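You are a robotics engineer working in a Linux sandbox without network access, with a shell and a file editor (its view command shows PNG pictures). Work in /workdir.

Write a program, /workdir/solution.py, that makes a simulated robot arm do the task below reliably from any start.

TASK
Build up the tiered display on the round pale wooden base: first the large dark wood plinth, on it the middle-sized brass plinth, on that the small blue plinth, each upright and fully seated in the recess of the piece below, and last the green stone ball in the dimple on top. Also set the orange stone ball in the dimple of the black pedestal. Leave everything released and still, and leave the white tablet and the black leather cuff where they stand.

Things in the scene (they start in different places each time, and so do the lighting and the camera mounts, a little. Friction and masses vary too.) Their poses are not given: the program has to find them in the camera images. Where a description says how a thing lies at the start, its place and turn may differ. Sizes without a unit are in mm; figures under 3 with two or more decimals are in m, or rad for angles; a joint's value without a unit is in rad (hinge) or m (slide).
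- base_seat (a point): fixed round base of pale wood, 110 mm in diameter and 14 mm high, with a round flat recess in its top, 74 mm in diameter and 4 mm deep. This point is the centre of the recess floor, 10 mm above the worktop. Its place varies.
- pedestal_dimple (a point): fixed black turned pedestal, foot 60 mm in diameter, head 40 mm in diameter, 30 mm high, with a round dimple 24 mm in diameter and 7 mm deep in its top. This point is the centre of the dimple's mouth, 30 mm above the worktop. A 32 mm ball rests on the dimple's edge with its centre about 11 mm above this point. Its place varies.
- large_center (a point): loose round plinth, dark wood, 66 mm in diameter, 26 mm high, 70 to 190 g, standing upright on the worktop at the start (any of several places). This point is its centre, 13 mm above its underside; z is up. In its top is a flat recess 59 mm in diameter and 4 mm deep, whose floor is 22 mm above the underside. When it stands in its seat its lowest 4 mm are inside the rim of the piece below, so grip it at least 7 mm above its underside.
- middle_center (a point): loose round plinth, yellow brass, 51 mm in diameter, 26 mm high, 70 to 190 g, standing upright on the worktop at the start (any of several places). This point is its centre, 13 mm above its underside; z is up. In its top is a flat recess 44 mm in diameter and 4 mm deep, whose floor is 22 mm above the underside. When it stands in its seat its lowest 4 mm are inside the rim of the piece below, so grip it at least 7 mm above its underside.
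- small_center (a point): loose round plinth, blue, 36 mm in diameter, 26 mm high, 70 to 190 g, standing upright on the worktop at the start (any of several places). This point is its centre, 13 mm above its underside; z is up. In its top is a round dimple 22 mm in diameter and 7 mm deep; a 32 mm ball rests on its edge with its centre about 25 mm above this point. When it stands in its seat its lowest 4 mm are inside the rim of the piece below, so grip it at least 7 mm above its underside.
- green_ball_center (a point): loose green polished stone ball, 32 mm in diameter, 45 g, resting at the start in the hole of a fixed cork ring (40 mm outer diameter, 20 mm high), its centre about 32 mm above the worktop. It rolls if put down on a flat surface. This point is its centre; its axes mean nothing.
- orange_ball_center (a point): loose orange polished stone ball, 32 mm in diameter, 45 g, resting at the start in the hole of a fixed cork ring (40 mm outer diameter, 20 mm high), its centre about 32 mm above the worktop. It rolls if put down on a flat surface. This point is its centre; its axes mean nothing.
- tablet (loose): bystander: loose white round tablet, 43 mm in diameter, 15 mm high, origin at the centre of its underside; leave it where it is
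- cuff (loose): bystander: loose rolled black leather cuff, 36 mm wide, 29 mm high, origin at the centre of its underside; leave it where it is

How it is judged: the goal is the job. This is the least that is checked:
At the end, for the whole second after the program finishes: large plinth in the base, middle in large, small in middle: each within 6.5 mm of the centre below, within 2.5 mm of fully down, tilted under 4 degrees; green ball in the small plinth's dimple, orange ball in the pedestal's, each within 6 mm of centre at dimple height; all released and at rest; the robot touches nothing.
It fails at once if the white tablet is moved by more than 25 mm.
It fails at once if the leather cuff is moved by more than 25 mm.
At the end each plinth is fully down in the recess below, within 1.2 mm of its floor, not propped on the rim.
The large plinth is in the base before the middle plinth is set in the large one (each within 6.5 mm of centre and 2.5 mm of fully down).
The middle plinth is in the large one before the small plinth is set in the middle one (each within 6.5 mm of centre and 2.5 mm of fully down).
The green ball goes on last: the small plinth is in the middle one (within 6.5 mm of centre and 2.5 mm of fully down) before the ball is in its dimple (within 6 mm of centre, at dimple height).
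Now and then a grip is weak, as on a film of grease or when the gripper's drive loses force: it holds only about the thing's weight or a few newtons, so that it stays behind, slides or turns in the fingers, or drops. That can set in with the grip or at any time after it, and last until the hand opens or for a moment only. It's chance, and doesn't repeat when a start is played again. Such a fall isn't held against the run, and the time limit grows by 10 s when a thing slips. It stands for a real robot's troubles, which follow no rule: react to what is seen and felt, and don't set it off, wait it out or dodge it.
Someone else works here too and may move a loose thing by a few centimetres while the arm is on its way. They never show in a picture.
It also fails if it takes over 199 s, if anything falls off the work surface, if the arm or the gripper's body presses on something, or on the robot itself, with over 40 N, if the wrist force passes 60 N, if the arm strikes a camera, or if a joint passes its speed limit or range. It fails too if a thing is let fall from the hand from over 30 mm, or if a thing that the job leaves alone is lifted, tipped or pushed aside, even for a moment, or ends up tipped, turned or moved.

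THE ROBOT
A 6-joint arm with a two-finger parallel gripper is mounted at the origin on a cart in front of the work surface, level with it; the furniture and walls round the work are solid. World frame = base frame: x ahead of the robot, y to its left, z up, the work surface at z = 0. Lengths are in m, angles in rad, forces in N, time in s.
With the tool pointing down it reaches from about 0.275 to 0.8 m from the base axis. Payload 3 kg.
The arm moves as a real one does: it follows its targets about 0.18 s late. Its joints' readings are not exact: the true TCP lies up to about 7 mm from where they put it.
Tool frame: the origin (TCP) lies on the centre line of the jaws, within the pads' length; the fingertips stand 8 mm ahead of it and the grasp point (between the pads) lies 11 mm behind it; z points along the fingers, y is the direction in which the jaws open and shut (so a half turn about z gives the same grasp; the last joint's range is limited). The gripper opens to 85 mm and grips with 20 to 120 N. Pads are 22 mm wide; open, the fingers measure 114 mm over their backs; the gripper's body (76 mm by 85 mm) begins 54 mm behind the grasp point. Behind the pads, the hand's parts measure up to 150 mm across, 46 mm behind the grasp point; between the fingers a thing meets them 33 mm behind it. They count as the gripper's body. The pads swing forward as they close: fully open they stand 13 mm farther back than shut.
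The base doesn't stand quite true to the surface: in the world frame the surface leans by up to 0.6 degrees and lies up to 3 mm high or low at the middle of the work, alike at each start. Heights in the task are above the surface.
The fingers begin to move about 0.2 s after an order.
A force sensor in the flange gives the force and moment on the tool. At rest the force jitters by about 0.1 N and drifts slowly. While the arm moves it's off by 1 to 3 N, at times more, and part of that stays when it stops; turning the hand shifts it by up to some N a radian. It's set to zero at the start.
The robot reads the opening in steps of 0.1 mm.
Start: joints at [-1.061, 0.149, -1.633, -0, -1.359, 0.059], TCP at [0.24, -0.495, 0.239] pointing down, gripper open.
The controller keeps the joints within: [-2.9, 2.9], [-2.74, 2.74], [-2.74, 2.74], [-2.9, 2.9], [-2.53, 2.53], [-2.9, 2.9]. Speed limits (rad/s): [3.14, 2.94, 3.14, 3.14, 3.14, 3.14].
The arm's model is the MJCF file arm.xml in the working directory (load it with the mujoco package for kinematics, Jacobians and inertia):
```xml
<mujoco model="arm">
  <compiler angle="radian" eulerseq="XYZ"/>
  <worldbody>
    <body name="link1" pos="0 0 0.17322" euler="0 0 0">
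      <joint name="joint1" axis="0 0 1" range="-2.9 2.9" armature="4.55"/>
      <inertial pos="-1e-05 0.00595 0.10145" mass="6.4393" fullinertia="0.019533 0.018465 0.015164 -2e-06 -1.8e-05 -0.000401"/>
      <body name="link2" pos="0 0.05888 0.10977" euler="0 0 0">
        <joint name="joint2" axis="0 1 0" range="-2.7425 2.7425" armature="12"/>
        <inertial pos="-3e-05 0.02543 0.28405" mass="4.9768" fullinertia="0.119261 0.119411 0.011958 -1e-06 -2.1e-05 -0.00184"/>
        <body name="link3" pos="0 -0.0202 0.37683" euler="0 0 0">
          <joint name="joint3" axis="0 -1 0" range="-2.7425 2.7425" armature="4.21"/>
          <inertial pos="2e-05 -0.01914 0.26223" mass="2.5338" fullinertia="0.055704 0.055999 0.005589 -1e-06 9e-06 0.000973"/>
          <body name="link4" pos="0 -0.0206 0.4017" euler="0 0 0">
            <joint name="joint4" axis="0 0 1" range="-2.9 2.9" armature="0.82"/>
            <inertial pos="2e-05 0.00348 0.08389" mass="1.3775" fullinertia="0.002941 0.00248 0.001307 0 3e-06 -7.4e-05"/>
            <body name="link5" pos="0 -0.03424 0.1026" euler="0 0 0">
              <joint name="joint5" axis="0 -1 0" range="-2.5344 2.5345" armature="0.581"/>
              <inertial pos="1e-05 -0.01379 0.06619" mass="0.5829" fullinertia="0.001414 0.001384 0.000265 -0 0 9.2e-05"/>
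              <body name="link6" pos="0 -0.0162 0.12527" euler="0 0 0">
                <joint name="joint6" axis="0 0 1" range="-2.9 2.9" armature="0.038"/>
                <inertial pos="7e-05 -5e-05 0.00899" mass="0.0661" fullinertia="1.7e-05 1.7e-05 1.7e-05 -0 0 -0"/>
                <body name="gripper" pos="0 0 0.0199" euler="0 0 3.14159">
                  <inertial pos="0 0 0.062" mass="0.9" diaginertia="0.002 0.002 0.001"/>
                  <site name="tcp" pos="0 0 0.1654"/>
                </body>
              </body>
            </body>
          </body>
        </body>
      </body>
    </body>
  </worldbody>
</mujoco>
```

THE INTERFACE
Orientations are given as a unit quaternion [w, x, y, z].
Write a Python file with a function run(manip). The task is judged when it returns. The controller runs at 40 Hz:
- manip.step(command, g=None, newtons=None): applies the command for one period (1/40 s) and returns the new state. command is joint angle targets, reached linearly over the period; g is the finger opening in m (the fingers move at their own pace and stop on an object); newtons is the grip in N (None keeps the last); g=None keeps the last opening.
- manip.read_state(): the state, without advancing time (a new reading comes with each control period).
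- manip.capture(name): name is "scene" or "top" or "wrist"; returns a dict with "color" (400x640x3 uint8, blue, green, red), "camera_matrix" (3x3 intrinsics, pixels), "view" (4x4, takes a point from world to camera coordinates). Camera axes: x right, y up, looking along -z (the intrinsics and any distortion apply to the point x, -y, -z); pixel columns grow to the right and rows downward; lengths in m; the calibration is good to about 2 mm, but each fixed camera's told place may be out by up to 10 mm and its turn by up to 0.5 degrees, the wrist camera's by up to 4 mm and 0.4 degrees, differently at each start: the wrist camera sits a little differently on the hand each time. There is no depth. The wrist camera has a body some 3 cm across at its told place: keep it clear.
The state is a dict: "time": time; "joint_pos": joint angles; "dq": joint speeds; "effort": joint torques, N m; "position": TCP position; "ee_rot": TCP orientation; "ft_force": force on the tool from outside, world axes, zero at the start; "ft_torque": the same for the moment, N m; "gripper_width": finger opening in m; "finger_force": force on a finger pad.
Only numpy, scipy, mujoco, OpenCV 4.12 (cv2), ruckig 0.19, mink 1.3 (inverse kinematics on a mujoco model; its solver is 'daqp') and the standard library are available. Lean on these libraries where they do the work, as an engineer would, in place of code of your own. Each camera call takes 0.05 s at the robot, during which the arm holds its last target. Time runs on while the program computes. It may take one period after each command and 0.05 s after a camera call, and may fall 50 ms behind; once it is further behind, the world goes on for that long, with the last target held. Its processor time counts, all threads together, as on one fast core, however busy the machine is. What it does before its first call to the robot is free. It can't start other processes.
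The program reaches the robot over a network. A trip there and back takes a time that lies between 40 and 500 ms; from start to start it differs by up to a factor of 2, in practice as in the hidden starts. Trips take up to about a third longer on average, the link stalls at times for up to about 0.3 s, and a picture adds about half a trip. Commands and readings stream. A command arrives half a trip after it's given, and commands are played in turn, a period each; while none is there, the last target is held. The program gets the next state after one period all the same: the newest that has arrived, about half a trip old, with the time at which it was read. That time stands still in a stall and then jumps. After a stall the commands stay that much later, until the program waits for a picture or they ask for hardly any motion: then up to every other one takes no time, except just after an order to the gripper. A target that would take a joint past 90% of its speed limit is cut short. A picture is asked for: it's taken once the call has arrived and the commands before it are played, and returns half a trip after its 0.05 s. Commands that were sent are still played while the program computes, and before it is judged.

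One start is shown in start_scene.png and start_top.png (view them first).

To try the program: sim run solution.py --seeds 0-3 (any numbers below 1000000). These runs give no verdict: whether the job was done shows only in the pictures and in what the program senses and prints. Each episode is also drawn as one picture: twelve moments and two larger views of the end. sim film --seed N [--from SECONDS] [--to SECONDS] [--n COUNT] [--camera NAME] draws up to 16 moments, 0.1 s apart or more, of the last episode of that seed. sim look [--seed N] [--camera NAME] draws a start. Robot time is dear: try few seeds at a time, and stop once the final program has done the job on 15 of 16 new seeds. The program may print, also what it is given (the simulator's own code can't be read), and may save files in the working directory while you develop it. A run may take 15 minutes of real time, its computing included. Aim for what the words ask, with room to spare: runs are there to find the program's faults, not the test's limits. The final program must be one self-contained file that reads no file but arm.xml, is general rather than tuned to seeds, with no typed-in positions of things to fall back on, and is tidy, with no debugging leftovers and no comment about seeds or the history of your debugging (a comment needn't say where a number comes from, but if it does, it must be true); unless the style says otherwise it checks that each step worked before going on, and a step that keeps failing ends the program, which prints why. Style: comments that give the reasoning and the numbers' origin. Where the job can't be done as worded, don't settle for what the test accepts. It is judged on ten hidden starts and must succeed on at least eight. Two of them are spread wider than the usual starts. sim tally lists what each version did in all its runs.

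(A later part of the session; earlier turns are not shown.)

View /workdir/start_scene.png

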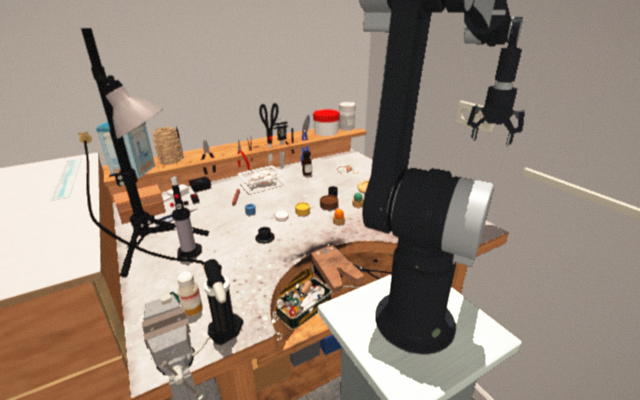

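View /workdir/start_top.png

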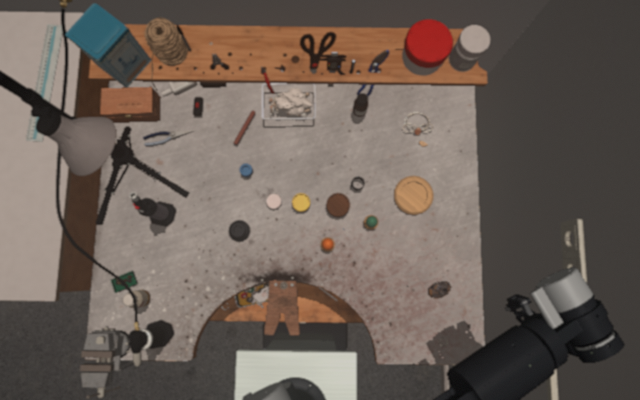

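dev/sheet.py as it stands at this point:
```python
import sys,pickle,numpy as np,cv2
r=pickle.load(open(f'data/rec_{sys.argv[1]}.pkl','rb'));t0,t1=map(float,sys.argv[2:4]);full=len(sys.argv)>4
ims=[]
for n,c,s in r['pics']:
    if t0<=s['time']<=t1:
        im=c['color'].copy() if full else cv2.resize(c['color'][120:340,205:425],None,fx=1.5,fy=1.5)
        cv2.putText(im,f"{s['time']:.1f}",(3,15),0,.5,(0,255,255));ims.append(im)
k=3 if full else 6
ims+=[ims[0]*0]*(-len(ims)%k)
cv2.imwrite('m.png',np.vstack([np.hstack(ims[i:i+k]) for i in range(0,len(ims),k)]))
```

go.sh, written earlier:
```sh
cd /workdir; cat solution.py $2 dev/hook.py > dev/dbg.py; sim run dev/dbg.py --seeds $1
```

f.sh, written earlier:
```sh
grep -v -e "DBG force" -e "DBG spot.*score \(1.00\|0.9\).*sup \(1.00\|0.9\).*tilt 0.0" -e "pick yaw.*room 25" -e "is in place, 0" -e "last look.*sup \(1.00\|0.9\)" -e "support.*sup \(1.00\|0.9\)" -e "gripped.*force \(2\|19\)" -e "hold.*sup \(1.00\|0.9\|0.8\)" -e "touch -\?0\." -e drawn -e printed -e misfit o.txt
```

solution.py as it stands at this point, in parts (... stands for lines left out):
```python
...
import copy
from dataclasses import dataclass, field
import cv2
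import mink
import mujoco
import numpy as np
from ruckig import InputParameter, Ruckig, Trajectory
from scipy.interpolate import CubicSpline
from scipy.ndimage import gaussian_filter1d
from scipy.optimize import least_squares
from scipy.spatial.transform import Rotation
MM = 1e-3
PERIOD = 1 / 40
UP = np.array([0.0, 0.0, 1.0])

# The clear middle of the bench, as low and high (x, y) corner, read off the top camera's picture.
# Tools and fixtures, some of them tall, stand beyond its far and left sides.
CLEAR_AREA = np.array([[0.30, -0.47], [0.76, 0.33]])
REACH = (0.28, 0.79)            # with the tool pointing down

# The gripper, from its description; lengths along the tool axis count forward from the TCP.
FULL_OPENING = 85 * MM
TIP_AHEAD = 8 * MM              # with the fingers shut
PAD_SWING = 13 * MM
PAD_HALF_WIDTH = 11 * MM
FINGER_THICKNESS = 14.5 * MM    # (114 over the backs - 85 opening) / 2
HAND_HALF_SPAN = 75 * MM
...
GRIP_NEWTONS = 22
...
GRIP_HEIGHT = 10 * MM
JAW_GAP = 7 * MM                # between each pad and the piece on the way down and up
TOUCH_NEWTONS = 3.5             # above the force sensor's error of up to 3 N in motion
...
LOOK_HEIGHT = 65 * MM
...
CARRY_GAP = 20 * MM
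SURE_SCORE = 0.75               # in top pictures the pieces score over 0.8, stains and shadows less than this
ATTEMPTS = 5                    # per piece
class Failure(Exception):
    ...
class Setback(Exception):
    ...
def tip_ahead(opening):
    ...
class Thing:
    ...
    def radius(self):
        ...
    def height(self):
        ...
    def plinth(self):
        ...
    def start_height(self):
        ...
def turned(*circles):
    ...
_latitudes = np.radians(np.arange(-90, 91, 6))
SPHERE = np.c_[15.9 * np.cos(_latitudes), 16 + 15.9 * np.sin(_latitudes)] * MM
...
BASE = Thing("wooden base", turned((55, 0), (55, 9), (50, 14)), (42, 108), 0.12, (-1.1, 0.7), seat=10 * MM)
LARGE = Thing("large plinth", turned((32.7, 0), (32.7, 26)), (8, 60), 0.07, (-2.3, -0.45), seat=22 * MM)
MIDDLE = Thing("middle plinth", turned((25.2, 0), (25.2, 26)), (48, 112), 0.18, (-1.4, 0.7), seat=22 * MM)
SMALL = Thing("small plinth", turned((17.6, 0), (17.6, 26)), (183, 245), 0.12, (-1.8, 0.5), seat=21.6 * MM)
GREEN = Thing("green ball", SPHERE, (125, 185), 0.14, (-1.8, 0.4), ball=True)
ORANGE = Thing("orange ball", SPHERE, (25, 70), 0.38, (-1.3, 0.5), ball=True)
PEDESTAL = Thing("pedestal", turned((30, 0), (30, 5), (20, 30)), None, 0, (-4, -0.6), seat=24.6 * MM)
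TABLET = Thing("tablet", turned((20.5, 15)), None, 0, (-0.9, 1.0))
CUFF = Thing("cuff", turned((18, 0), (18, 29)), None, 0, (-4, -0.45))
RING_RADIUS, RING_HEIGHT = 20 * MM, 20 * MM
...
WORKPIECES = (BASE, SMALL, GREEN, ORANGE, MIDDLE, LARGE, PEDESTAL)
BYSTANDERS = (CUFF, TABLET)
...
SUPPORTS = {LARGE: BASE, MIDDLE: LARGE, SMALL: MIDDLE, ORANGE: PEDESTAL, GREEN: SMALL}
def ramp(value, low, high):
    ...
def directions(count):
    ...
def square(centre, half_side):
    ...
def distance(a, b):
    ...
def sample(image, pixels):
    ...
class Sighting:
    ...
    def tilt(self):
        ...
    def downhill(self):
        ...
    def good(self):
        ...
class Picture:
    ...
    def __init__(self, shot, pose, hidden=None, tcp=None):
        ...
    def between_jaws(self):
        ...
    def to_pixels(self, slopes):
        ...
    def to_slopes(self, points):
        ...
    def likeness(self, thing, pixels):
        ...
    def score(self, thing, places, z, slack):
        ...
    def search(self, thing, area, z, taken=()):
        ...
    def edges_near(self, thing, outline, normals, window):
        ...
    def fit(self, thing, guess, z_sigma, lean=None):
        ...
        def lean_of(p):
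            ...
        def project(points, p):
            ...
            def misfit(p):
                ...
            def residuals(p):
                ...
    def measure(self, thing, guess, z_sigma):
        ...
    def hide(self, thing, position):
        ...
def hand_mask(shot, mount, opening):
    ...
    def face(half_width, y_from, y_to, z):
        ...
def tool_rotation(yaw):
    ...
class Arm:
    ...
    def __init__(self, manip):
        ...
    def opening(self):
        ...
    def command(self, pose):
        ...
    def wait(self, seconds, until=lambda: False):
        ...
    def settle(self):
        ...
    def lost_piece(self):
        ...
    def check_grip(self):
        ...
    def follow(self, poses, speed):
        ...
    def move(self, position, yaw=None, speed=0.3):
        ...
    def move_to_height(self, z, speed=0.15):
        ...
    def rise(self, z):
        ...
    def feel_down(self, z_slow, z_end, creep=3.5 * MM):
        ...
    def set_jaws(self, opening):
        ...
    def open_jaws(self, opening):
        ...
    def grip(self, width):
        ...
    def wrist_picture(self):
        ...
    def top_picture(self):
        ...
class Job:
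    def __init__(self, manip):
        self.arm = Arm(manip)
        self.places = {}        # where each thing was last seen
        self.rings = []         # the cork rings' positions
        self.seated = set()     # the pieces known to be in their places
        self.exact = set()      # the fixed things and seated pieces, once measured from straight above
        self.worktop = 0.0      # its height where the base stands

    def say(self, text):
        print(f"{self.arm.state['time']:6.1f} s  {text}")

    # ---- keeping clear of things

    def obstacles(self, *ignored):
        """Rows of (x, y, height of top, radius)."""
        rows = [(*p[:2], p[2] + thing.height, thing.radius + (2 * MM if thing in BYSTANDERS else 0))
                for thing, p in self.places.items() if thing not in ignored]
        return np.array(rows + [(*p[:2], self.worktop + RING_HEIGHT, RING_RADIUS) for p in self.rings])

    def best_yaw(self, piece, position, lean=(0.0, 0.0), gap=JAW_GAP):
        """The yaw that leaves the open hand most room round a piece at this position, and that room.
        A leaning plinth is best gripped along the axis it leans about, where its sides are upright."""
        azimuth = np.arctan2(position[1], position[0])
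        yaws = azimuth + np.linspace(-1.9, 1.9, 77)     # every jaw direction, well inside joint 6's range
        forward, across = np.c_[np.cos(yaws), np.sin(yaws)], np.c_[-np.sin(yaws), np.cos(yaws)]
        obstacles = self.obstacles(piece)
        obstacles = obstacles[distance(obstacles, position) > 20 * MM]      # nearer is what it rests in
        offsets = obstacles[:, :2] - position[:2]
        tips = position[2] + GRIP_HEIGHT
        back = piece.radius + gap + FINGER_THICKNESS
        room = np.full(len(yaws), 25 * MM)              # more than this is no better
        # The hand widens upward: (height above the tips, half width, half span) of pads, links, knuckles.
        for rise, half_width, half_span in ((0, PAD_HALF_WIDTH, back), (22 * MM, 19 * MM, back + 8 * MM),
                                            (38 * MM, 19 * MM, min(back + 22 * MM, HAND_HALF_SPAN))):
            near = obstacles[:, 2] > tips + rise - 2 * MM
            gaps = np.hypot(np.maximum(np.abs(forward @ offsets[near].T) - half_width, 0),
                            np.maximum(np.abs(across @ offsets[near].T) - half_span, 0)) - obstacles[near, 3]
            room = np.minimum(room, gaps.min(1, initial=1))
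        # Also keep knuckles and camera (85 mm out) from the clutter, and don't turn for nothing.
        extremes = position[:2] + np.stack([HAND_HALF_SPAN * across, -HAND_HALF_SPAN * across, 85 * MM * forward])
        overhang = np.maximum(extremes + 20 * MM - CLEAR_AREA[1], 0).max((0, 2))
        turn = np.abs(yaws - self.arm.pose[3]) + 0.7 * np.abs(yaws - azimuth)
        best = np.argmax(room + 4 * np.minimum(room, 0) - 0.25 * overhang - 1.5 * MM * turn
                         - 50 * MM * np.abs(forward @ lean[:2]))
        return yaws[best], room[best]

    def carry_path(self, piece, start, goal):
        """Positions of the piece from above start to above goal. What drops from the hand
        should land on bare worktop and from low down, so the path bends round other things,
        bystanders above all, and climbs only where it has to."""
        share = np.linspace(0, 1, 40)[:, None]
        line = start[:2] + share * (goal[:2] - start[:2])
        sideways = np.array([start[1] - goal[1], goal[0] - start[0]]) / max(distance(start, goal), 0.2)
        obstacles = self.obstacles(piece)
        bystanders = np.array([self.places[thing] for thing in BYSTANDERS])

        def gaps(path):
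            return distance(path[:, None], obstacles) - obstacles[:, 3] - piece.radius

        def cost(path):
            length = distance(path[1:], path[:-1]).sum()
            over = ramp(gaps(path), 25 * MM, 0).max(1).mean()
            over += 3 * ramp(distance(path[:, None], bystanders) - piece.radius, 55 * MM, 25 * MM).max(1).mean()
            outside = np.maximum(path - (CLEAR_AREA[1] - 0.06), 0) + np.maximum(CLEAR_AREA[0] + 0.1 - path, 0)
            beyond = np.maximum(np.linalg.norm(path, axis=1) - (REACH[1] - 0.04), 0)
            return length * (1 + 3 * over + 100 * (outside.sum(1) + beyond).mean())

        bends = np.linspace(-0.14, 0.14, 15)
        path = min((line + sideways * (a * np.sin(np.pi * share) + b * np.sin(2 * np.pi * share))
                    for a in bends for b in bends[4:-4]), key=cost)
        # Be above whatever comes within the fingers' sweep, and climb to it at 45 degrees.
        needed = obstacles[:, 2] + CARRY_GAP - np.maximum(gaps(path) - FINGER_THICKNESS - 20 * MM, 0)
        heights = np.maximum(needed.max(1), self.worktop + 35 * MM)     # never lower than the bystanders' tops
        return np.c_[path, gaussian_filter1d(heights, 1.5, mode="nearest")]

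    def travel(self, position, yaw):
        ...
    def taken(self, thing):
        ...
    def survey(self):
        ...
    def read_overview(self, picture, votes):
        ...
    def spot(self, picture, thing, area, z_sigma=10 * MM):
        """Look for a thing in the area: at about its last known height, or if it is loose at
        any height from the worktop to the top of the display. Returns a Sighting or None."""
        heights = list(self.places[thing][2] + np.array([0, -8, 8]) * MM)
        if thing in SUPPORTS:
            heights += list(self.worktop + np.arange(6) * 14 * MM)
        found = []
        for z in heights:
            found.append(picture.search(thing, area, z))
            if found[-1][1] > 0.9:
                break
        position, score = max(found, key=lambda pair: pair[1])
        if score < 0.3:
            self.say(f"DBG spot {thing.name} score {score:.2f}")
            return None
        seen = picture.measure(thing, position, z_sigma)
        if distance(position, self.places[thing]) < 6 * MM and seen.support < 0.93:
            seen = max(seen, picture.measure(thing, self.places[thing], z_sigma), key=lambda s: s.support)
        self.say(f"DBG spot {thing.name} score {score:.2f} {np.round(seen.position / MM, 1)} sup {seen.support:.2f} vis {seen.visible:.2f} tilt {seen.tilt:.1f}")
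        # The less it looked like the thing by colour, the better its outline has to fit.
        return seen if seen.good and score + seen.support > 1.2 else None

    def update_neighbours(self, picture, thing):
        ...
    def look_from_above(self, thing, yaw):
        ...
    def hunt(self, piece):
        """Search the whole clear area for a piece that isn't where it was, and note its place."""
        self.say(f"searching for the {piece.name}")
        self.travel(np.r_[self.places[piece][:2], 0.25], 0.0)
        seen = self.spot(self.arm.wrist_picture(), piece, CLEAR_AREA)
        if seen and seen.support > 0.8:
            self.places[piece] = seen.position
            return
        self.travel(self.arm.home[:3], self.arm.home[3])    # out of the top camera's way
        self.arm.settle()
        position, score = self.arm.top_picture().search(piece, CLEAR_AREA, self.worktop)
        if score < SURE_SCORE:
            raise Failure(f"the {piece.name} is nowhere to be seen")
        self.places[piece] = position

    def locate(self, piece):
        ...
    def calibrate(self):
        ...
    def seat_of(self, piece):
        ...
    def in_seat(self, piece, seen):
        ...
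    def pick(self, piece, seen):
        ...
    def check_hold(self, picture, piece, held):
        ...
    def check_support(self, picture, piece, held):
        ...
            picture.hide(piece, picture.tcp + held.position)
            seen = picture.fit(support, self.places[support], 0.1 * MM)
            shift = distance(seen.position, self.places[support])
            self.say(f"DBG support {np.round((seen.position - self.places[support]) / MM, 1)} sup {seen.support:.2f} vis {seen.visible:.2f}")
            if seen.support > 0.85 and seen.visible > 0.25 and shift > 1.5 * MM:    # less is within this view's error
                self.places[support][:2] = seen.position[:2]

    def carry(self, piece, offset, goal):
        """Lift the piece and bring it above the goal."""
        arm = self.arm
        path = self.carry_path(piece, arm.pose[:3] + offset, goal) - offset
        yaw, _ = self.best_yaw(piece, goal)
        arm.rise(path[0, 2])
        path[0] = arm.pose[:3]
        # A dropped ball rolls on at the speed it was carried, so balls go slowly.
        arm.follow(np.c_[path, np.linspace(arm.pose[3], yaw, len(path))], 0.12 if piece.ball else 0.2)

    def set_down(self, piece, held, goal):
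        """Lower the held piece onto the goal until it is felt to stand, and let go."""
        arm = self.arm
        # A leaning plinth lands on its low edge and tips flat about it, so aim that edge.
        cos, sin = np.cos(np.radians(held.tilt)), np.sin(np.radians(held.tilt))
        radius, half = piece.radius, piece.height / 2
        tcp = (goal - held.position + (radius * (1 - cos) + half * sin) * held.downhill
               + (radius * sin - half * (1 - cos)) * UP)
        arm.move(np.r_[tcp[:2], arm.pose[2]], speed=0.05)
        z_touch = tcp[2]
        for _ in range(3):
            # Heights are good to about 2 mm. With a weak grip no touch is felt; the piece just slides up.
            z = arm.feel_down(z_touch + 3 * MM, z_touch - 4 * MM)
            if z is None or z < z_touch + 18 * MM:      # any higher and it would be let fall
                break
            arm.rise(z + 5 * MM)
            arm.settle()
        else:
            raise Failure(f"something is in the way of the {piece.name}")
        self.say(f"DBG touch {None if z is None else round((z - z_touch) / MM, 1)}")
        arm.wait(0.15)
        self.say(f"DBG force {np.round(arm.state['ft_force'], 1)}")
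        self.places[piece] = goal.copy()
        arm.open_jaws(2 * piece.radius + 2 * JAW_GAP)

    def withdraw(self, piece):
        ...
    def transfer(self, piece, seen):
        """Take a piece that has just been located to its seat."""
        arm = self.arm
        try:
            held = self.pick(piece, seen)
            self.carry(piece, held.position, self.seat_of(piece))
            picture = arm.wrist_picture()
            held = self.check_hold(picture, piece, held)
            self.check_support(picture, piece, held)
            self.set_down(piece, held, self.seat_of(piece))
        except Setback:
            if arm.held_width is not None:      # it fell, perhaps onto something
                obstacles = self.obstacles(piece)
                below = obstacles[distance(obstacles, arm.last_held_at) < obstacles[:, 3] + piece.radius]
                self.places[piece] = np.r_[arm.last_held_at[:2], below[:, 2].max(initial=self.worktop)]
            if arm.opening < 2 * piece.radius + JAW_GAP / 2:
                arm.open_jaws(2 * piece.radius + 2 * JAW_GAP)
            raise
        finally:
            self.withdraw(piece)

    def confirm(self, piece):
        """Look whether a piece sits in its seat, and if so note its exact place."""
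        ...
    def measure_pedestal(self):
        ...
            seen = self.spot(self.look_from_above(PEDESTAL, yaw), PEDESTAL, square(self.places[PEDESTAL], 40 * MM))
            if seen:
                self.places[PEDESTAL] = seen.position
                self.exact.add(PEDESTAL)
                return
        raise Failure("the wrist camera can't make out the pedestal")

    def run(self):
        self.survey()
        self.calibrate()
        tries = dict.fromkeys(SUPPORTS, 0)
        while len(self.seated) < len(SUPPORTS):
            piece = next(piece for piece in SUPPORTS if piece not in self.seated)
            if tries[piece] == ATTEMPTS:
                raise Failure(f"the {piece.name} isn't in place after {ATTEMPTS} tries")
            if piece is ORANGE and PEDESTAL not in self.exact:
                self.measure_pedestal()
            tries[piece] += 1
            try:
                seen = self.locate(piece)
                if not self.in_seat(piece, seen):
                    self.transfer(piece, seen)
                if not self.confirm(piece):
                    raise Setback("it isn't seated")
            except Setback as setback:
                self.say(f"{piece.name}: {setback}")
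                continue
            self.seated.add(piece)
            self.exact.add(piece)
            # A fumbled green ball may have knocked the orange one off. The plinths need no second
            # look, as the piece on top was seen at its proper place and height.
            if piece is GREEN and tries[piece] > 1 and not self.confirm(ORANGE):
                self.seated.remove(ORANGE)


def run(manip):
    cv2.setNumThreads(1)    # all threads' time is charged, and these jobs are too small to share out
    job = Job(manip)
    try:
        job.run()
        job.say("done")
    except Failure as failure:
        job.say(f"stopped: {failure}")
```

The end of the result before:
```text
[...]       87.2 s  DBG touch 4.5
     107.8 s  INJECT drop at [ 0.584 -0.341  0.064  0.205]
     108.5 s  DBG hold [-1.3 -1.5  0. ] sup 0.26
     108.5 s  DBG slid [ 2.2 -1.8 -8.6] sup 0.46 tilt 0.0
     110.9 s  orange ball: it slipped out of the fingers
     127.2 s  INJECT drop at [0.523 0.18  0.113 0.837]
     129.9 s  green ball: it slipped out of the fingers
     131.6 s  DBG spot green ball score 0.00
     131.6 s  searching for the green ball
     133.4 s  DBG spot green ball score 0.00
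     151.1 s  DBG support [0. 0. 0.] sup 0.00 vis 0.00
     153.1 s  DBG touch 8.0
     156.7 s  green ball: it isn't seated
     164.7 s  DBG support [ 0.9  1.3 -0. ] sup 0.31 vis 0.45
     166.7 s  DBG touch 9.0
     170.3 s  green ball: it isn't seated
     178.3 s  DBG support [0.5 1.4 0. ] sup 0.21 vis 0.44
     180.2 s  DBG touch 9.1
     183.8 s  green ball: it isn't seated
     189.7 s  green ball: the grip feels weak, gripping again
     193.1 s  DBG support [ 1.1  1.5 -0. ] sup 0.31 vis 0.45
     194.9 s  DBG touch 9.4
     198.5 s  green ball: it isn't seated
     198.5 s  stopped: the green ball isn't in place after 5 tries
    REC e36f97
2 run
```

```bash
cd /workdir; sed -n '/^seed 110/,/REC/p' o.txt | sed -n '/ 49.7/,/150.0/p' | grep -v "DBG force"; sed -n '/^seed 111/,/REC/p' o.txt | sed -n '/ 56.1/,/ 91/p' | head -24; python dev/sheet.py b5be44 49 151; cp m.png a.png; python dev/sheet.py e36f97 62 158
```

View /workdir/a.png

View /workdir/m.png

```text
      49.7 s  DBG hold [-0.4  0.   0. ] sup 0.32
      49.7 s  DBG slid [ 2.3  0.7 -8.3] sup 0.49 tilt 23.7
      49.7 s  DBG support [ 1.7 -0.2 -0. ] sup 0.63 vis 0.50
      52.2 s  middle plinth: it slipped out of the fingers
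      53.6 s  DBG spot middle plinth score 1.00 [ 565.2 -175.7   -2.9] sup 1.00 vis 1.00 tilt 0.0
      53.6 s  DBG middle plinth moved [ 86.  83. -36.]
      55.1 s  DBG spot middle plinth score 1.00 [ 564.6 -177.3   -2.7] sup 1.00 vis 1.00 tilt 0.0
      55.1 s  DBG pick yaw -0.25 room 25
      56.8 s  DBG last look [-0.6  0.1  0.4] sup 0.94
      59.7 s  DBG gripped 50.2 force 23.4
      63.4 s  middle plinth: it slipped out of the fingers
      64.9 s  DBG spot middle plinth score 1.00 [ 561.9 -176.7   -2.4] sup 1.00 vis 1.00 tilt 0.0
      64.9 s  DBG pick yaw -0.30 room 25
      66.5 s  DBG last look [-0.6  0.2  0.3] sup 0.96
      69.3 s  DBG gripped 50.2 force 22.8
      72.5 s  DBG hold [-0.4  0.4  0.6] sup 0.82
      72.5 s  DBG support [ 1.8 -0.5 -0. ] sup 0.57 vis 0.48
      76.1 s  DBG touch -0.4
      79.8 s  DBG spot middle plinth score 1.00 [ 467.5 -268.9   29.2] sup 0.98 vis 1.00 tilt 0.0
      79.8 s  the middle plinth is in place, 0.6 mm off centre
      82.6 s  DBG spot small plinth score 1.00 [608.5 196.7  -2.6] sup 1.00 vis 1.00 tilt 0.0
      82.6 s  DBG pick yaw -0.29 room 25
      84.6 s  DBG last look [-0.7  0.1  0.2] sup 0.98
      87.6 s  DBG gripped 36.0 force 21.3
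      92.9 s  DBG hold [-0.6  0.3  0.3] sup 0.88
      92.9 s  DBG support [-0.3 -0.   0. ] sup 0.95 vis 0.49
      95.6 s  DBG touch 3.3
      99.3 s  DBG spot small plinth score 1.00 [ 466.9 -268.8   52.7] sup 0.98 vis 1.00 tilt 0.0
      99.3 s  the small plinth is in place, 0.6 mm off centre
     102.5 s  DBG spot pedestal score 1.00 [422.6  41.6  -3.6] sup 1.00 vis 1.00 tilt 0.0
     104.7 s  DBG spot orange ball score 1.00 [ 641.4 -128.5   13.4] sup 0.97 vis 1.00 tilt 0.0
     104.7 s  DBG pick yaw -0.30 room 25
     106.3 s  DBG last look [-0.7  0.2  0.3] sup 0.97
     109.5 s  DBG gripped 30.3 force 22.1
     113.3 s  INJECT drop at [ 0.44   0.033  0.063 -0.302]
     114.0 s  DBG hold [-0.5  0.2 -0. ] sup 0.38
     114.0 s  DBG slid [ 1.1 -0.2 -4.8] sup 0.39 tilt 0.0
     116.4 s  orange ball: it slipped out of the fingers
     118.0 s  DBG spot orange ball score 1.00 [423.6  41.2  24.6] sup 1.00 vis 1.00 tilt 0.0
     119.6 s  DBG spot orange ball score 1.00 [422.7  41.6  21.9] sup 1.00 vis 1.00 tilt 0.0
     119.6 s  the orange ball is in place, 0.1 mm off centre
     122.2 s  DBG spot green ball score 1.00 [ 613.4 -294.6   13. ] sup 1.00 vis 1.00 tilt 0.0
     122.2 s  DBG pick yaw -0.30 room 25
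     123.8 s  DBG last look [-0.5  0.4  0.4] sup 1.00
     126.9 s  DBG gripped 30.3 force 22.8
     129.6 s  INJECT drop at [ 0.51  -0.276  0.114 -0.315]
     132.3 s  green ball: it slipped out of the fingers
     134.0 s  DBG spot green ball score 1.00 [ 572.2 -171.    -2.3] sup 1.00 vis 1.00 tilt 0.0
     134.0 s  DBG green ball moved [ 94.  99. -80.]
     135.6 s  DBG spot green ball score 1.00 [ 571.5 -172.4   -2.4] sup 1.00 vis 1.00 tilt 0.0
     135.6 s  DBG pick yaw -0.34 room 25
     137.5 s  DBG last look [-0.6  0.3  0.4] sup 0.99
     140.7 s  DBG gripped 30.3 force 22.5
     144.3 s  DBG hold [-0.7  0.4  0.7] sup 0.94
     144.3 s  DBG support [0. 0. 0.] sup 0.00 vis 0.00
     146.3 s  DBG touch 7.7
     150.0 s  DBG spot green ball score 1.00 [ 451.9 -268.2   74. ] sup 0.96 vis 1.00 tilt 0.0
      56.1 s  DBG spot middle plinth score 1.00 [581.2 132.8  -2.2] sup 1.00 vis 1.00 tilt 0.0
      56.1 s  DBG middle plinth moved [ 85. -52. -36.]
      57.6 s  DBG spot middle plinth score 1.00 [579.9 132.4  -1.4] sup 1.00 vis 1.00 tilt 0.0
      57.6 s  DBG pick yaw 0.27 room 19
      59.2 s  DBG last look [-0.6 -0.  -0. ] sup 1.00
      62.0 s  DBG gripped 50.2 force 22.6
      65.2 s  DBG hold [-0.5 -0.3  0.1] sup 0.93
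      65.2 s  DBG support [0.1 0.  0. ] sup 0.98 vis 0.47
      68.8 s  DBG touch 0.5
      68.9 s  DBG force [-4.4  1.3 18.6]
      72.4 s  DBG spot middle plinth score 0.93 [481.8 196.8  29.6] sup 1.00 vis 1.00 tilt 0.0
      72.4 s  the middle plinth is in place, 0.6 mm off centre
      74.8 s  DBG spot small plinth score 1.00 [ 408.5 -161.8   -2.1] sup 1.00 vis 1.00 tilt 0.0
      74.8 s  DBG pick yaw 0.27 room 25
      76.5 s  DBG last look [-0.5  0.1 -0.1] sup 0.98
      79.4 s  small plinth: the grip feels weak, gripping again
      80.6 s  DBG gripped 34.7 force 22.3
      85.0 s  DBG hold [-0.6 -0.3 -0.2] sup 0.97
      85.0 s  DBG support [-0.3  0.   0. ] sup 1.00 vis 0.47
      87.2 s  DBG touch 4.5
      87.4 s  DBG force [-4.5  0.8 16. ]
      90.8 s  DBG spot small plinth score 1.00 [481.3 196.5  52.9] sup 0.95 vis 1.00 tilt 0.0
      90.8 s  the small plinth is in place, 0.6 mm off centre
      94.1 s  DBG spot pedestal score 1.00 [ 592.  -359.5   -2.7] sup 1.00 vis 1.00 tilt 0.0
```

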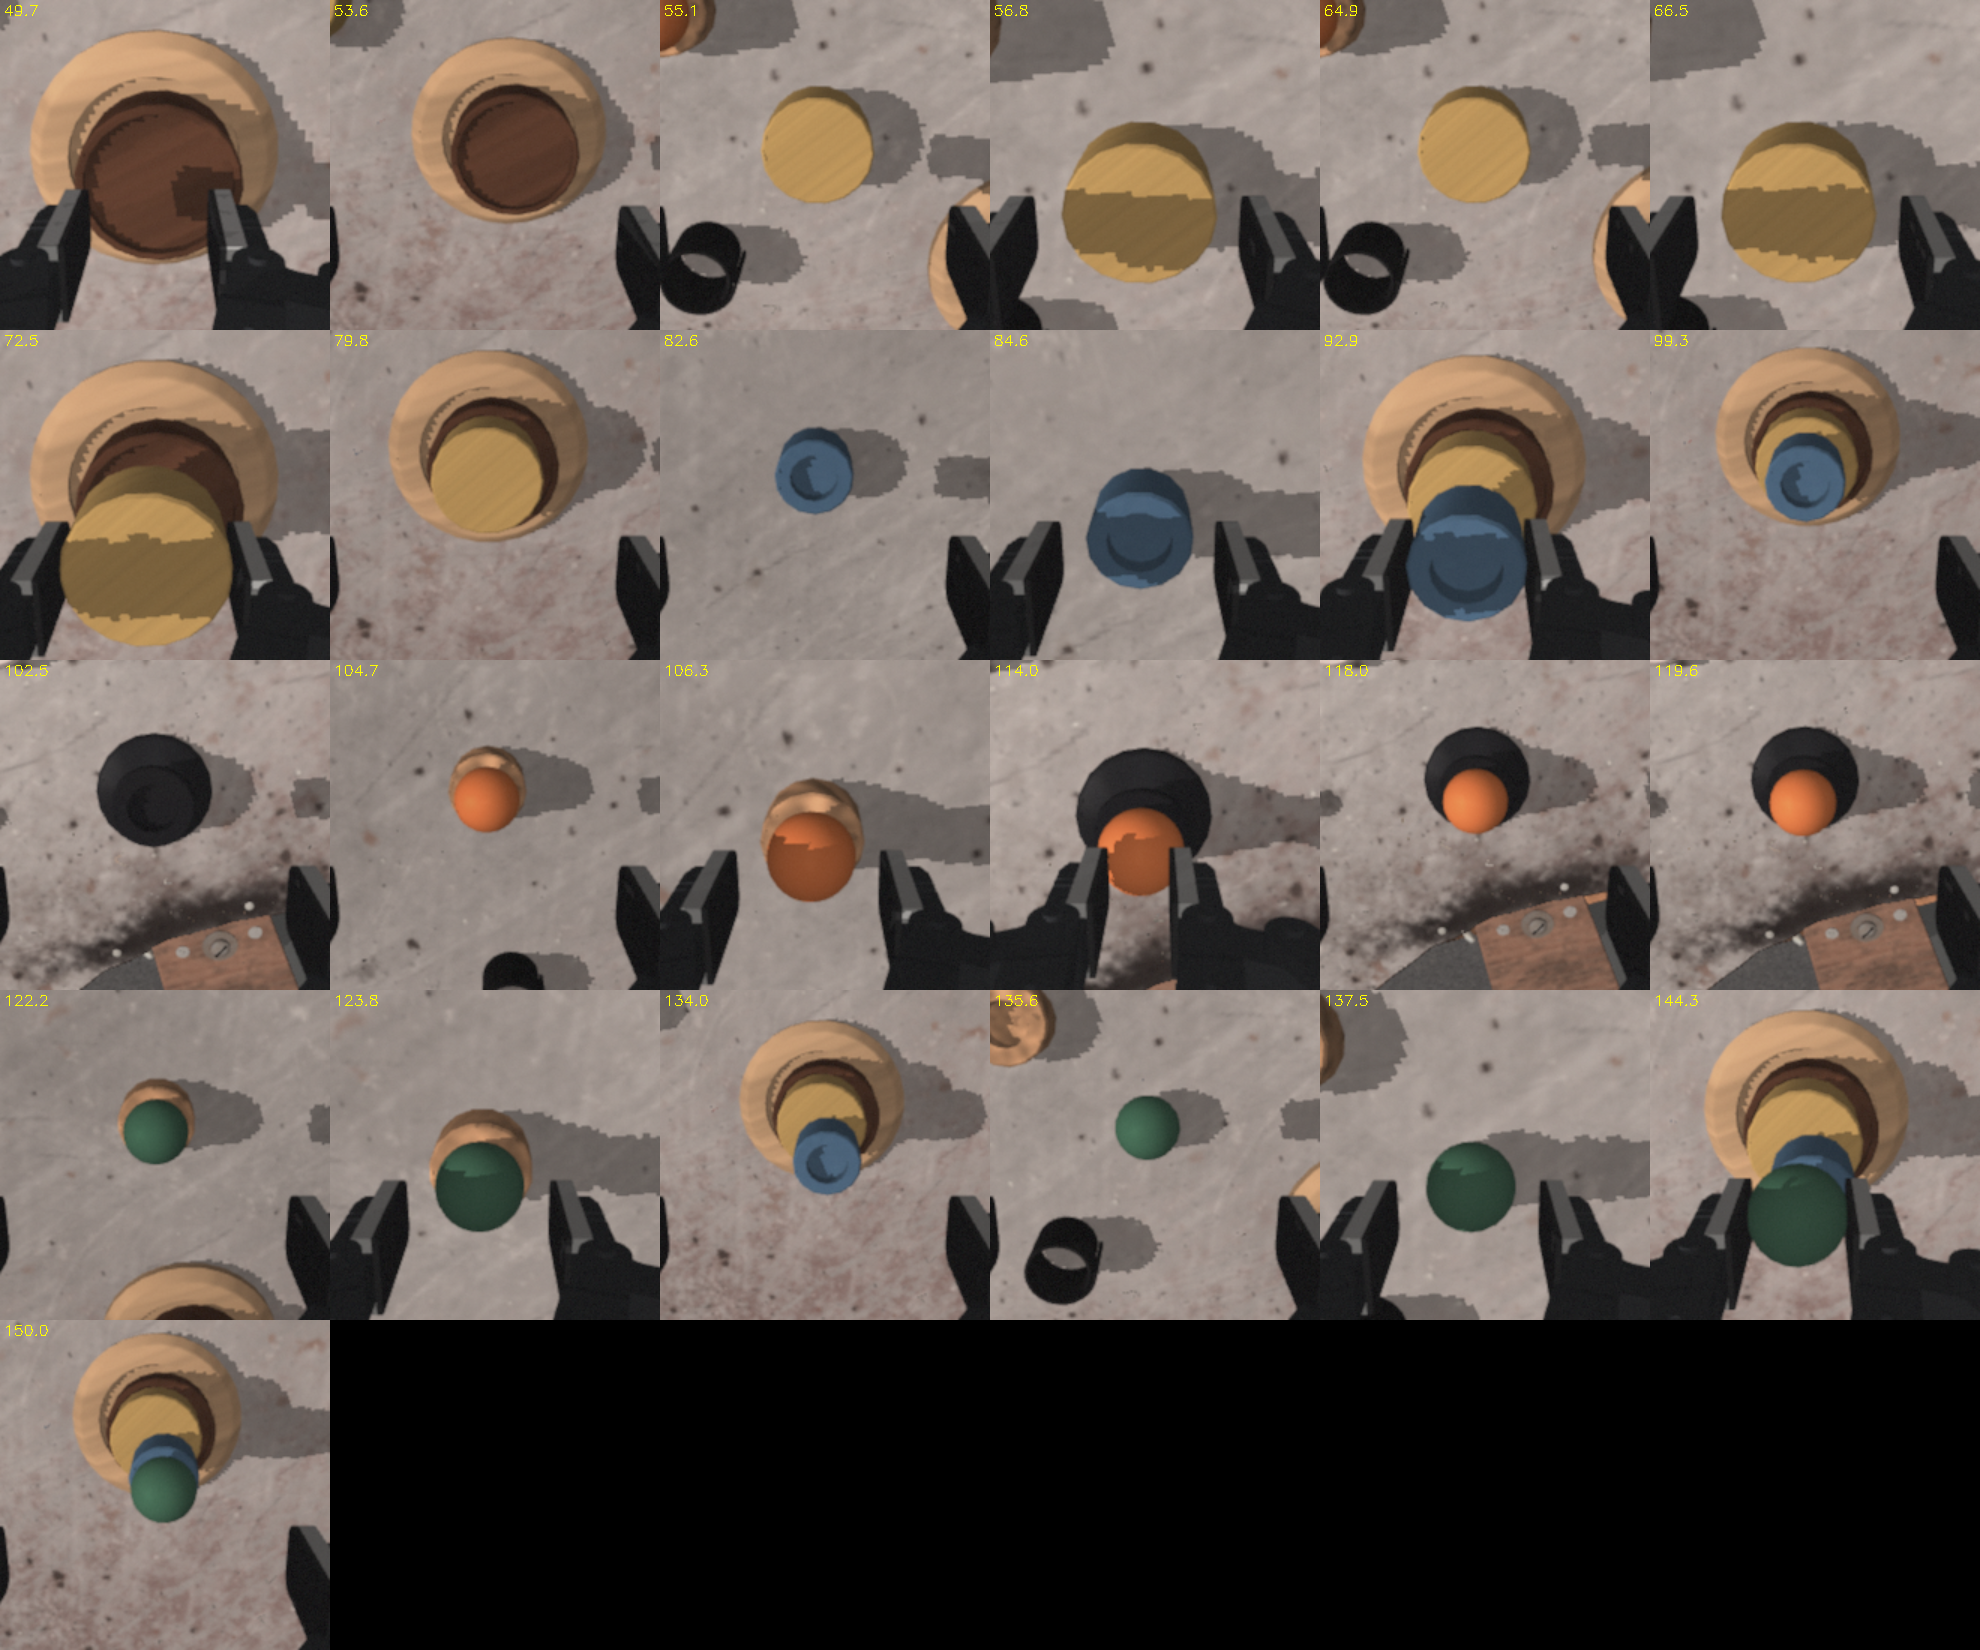

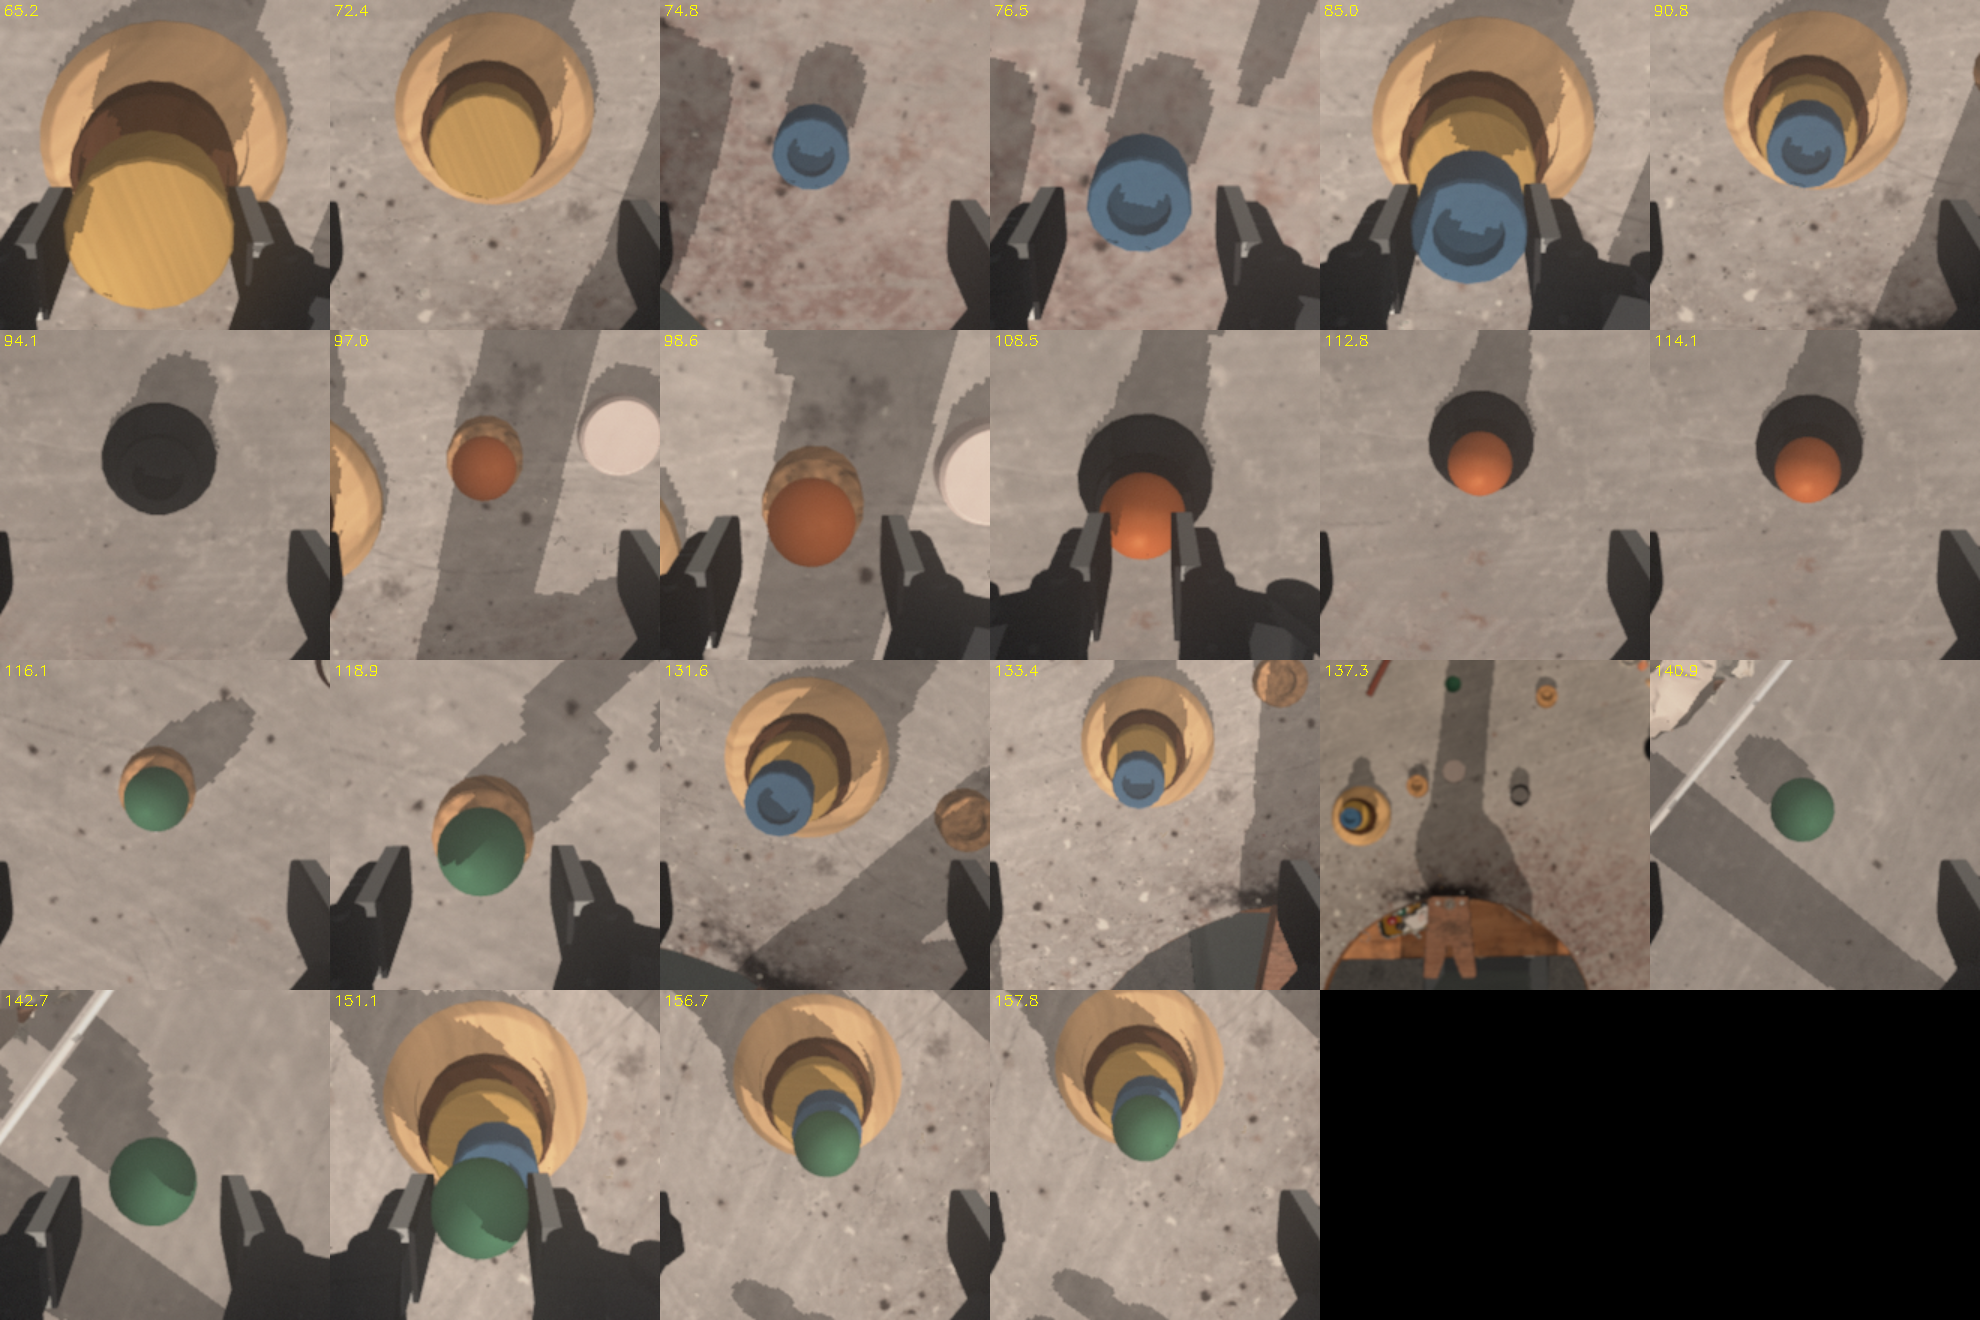

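```bash
cd /workdir; python - <<'E'
exec(open('dev/ed.py').read())
rep("REACH = (0.28, 0.79)  ","REACH = (0.275, 0.8)  ")
rep("(REACH[1] - 0.04)","(REACH[1] - 0.05)")
rep("        if score < 0.3:\n","        if score < (0.6 if thing.ball else 0.3):    # an empty ring scores up to 0.45; a leaning plinth little more\n")
rep('''        """Search the whole clear area for a piece that isn't where it was, and note its place."""
''','''        """Search the bench for a piece that isn't where it was, and note its place."""
''')
rep('''        self.travel(np.r_[self.places[piece][:2], 0.25], 0.0)
        seen = self.spot(self.arm.wrist_picture(), piece, CLEAR_AREA)''','''        area = CLEAR_AREA + [[-0.1, -0.02], [0.04, 0]]      # a ball may roll on, as far as the arm can follow
        self.travel(np.r_[self.places[piece][:2], 0.25], 0.0)
        seen = self.spot(self.arm.wrist_picture(), piece, area)''')
rep("top_picture().search(piece, CLEAR_AREA, self.worktop)","top_picture().search(piece, area, self.worktop)")
rep('''        self.worktop = 0.0 ''','''        self.dropped = set()    # the pieces that have fallen from the hand
        self.shaken = False     # whether one has fallen by the display since that was last checked
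        self.worktop = 0.0 ''')
rep('''                obstacles = self.obstacles(piece)
                below''','''                self.dropped.add(piece)
                self.shaken |= distance(arm.last_held_at, self.places[BASE]) < 0.12
                obstacles = self.obstacles(piece)
                below''')
rep('''        self.say(f"DBG touch''','''        # A plinth's outline is the same either way up, but its flat underside is 4 mm higher than its seat.
        support = SUPPORTS[piece]
        upside_down = support in self.dropped and held.good and z is not None and 2.7 * MM < z - z_touch < 6 * MM
        if upside_down:
            raise Failure(f"the {support.name} feels upside down after its fall, and can't be turned over")
        self.say(f"DBG touch''')
rep("        upside_down = support in self.dropped and held.good and z is not None and 2.7 * MM < z - z_touch < 6 * MM\n        if upside_down:\n","        if support in self.dropped and z is not None and 2.7 * MM < z - z_touch < 6 * MM:\n")
rep("def set_down(self, piece, held, goal):\n        \"\"\"Lower the held piece onto the goal until it is felt to stand, and let go.\"\"\"\n        arm = self.arm\n","def set_down(self, piece, held):\n        \"\"\"Lower the held piece into its seat until it is felt to stand, and let go.\"\"\"\n        arm = self.arm\n        goal = self.seat_of(piece)\n")
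rep("self.set_down(piece, held, self.seat_of(piece))","self.set_down(piece, held)")
rep("self.places[piece] = goal.copy()","self.places[piece] = goal")
rep("def carry(self, piece, offset, goal):\n        \"\"\"Lift the piece and bring it above the goal.\"\"\"","def carry(self, piece, offset, goal):\n        \"\"\"Lift the piece, held at this offset from the TCP, and bring it above the goal.\"\"\"")
rep('''            raise
        finally:
            self.withdraw(piece)
''','''            self.withdraw(piece)
            raise
        self.withdraw(piece)
''')
between("    def run(self):","def run(manip)",'''    def attempt(self, piece):
        """One try at getting a piece into its place."""
        support = SUPPORTS[piece]
        if support is PEDESTAL and PEDESTAL not in self.exact:
            self.measure_pedestal()
        seen = self.locate(piece)
        # After a fall beside the display, check its top tier, unless the fallen piece hides it.
        if self.shaken and support.plinth and distance(seen.position, self.places[support]) > 0.07:
            self.shaken = False
            self.recheck(support)
            if support not in self.seated:
                return
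            seen = self.locate(piece)
        if not self.in_seat(piece, seen):
            self.transfer(piece, seen)
        if not self.confirm(piece):
            raise Setback("it isn't seated")
        self.seated.add(piece)
        self.exact.add(piece)
        if piece is GREEN and GREEN in self.dropped:    # it may have rolled into the pedestal
            self.recheck(ORANGE)

    def recheck(self, piece):
        if not self.confirm(piece):
            self.say(f"the {piece.name} is no longer in place")
            self.seated.discard(piece)

    def run(self):
        self.survey()
        self.calibrate()
        tries = dict.fromkeys(SUPPORTS, 0)
        while len(self.seated) < len(SUPPORTS):
            piece = next(piece for piece in SUPPORTS if piece not in self.seated)
            if tries[piece] == ATTEMPTS:
                raise Failure(f"the {piece.name} isn't in place after {ATTEMPTS} tries")
            tries[piece] += 1
            try:
                self.attempt(piece)
            except Setback as setback:
                self.say(f"{piece.name}: {setback}")


''')
rep('''        self.seated.add(piece)
        self.exact.add(piece)
        if piece is GREEN''','''        self.seated.add(piece)
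        self.exact.add(piece)
        self.shaken &= not support.plinth       # the piece on top vouches for those below
        if piece is GREEN''')
rep("        self.shaken &= not support.plinth       # the piece on top vouches for those below\n","        if support is not PEDESTAL:     # a piece in its place vouches for those below\n            self.shaken = False\n")
rep("def obstacles(self, *ignored):","def obstacles(self, ignored=None):")
rep("if thing not in ignored]","if thing is not ignored]")
save()
E
cp solution.py dev/sol_dbg.py
sed "s/DROPS/dict(green=45)/" dev/drop.py > dev/d1.py; sh dev/go.sh 110 dev/d1.py > o.txt; sh dev/f.sh; sed "s/DROPS/dict(middle=62)/" dev/drop.py > dev/d1.py; sh dev/go.sh 111 dev/d1.py > o.txt; sh dev/f.sh
```

```text
seed 110: ran (174.87 s, 0.88 s of it while the program computed)
  peaks (forces smoothed over 0.04 s; joint_speed as a share of its limit): {'wrist_N': 16.97, 'joint_speed': 0.56}
       6.7 s  DBG cuff [([514.0, -104.0], 0.75), ([515.0, -104.0], 0.86), ([517.0, -105.0], 0.68)]
       6.7 s  DBG tablet [([523.0, 86.0], 0.84), ([524.0, 87.0], 0.9), ([525.0, 87.0], 1.0)]
      19.8 s  wrist camera corrected by [2.9 0.5 0.7] mm
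      89.8 s  DBG hold [-0.9  0.3  0.5] sup 0.65
      89.8 s  DBG slid [ 0.6 -0.1  2.8] sup 0.98 tilt 0.0
     107.5 s  INJECT drop at [ 0.51  -0.276  0.114 -0.165]
     110.3 s  green ball: it slipped out of the fingers
     111.9 s  DBG green ball moved [ 56.  50. -81.]
     115.1 s  the small plinth is no longer in place
     122.9 s  DBG support [ 2.7  0.  -0. ] sup 0.57 vis 0.53
     125.4 s  DBG touch 3.4
     129.0 s  DBG spot small plinth score 1.00 [ 468.1 -269.1   53.4] sup 1.00 vis 1.00 tilt 7.0
     129.0 s  small plinth: it isn't seated
     129.7 s  DBG spot small plinth score 1.00 [ 468.4 -269.    54.1] sup 1.00 vis 1.00 tilt 6.2
     136.8 s  DBG support [ 1.1  1.1 -0. ] sup 0.64 vis 0.49
     139.6 s  DBG touch 2.7
     143.3 s  DBG spot small plinth score 1.00 [ 468.2 -269.    55. ] sup 1.00 vis 1.00 tilt 3.9
     143.3 s  small plinth: it isn't seated
     145.7 s  DBG last look [ 0.2 -0.1 -0.3] sup 0.68
     151.1 s  DBG hold [ 0.8 -0.4 -0.2] sup 0.59
     151.1 s  DBG slid [-3.4  1.4 -6.2] sup 0.93 tilt 11.9
     151.1 s  DBG support [1.4 0.5 0. ] sup 0.46 vis 0.49
     154.9 s  DBG touch -2.6
     158.5 s  DBG spot small plinth score 1.00 [ 466.5 -268.5   54. ] sup 1.00 vis 1.00 tilt 4.2
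     158.5 s  small plinth: it isn't seated
     161.0 s  DBG last look [-0.1  0.  -0.4] sup 0.82
     165.5 s  DBG hold [ 0.6 -0.6 -0.3] sup 0.61
     165.5 s  DBG slid [-3.2  0.9 -5.7] sup 0.93 tilt 11.2
     165.5 s  DBG support [ 0.9  0.3 -0. ] sup 0.66 vis 0.49
     169.5 s  DBG touch -2.3
     173.1 s  DBG spot small plinth score 1.00 [ 467.6 -268.3   55. ] sup 1.00 vis 1.00 tilt 3.4
     173.1 s  small plinth: it isn't seated
     173.1 s  stopped: the small plinth isn't in place after 5 tries
    REC b5be44
1 run
seed 111: ran (105.75 s, 0.64 s of it while the program computed)
  peaks (forces smoothed over 0.04 s; joint_speed as a share of its limit): {'wrist_N': 15.83, 'joint_speed': 0.56}
       6.5 s  DBG cuff [([511.0, -99.0], 0.83), ([514.0, -98.0], 0.83), ([516.0, -98.0], 0.8)]
       6.5 s  DBG tablet [([558.0, 20.0], 0.86), ([559.0, 22.0], 1.0), ([561.0, 23.0], 1.0)]
      18.5 s  wrist camera corrected by [ 1.9 -0.1 -0.8] mm
      46.2 s  middle plinth: the grip feels weak, gripping again
      51.9 s  INJECT drop at [0.533 0.159 0.078 0.38 ]
      52.8 s  DBG hold [ 0.3  0.8 -0. ] sup 0.33
      52.8 s  DBG slid [ 0.3  0.8 -0.1] sup 0.32 tilt 0.0
      52.8 s  DBG support [-1.8 -1.5 -0. ] sup 0.28 vis 0.45
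      55.3 s  middle plinth: it slipped out of the fingers
      56.8 s  DBG middle plinth moved [ 90. -51. -35.]
      59.8 s  the large plinth is no longer in place
      75.7 s  DBG pick yaw 0.28 room 23
     104.3 s  stopped: the middle plinth feels upside down after its fall, and can't be turned over
    REC e36f97
1 run
```

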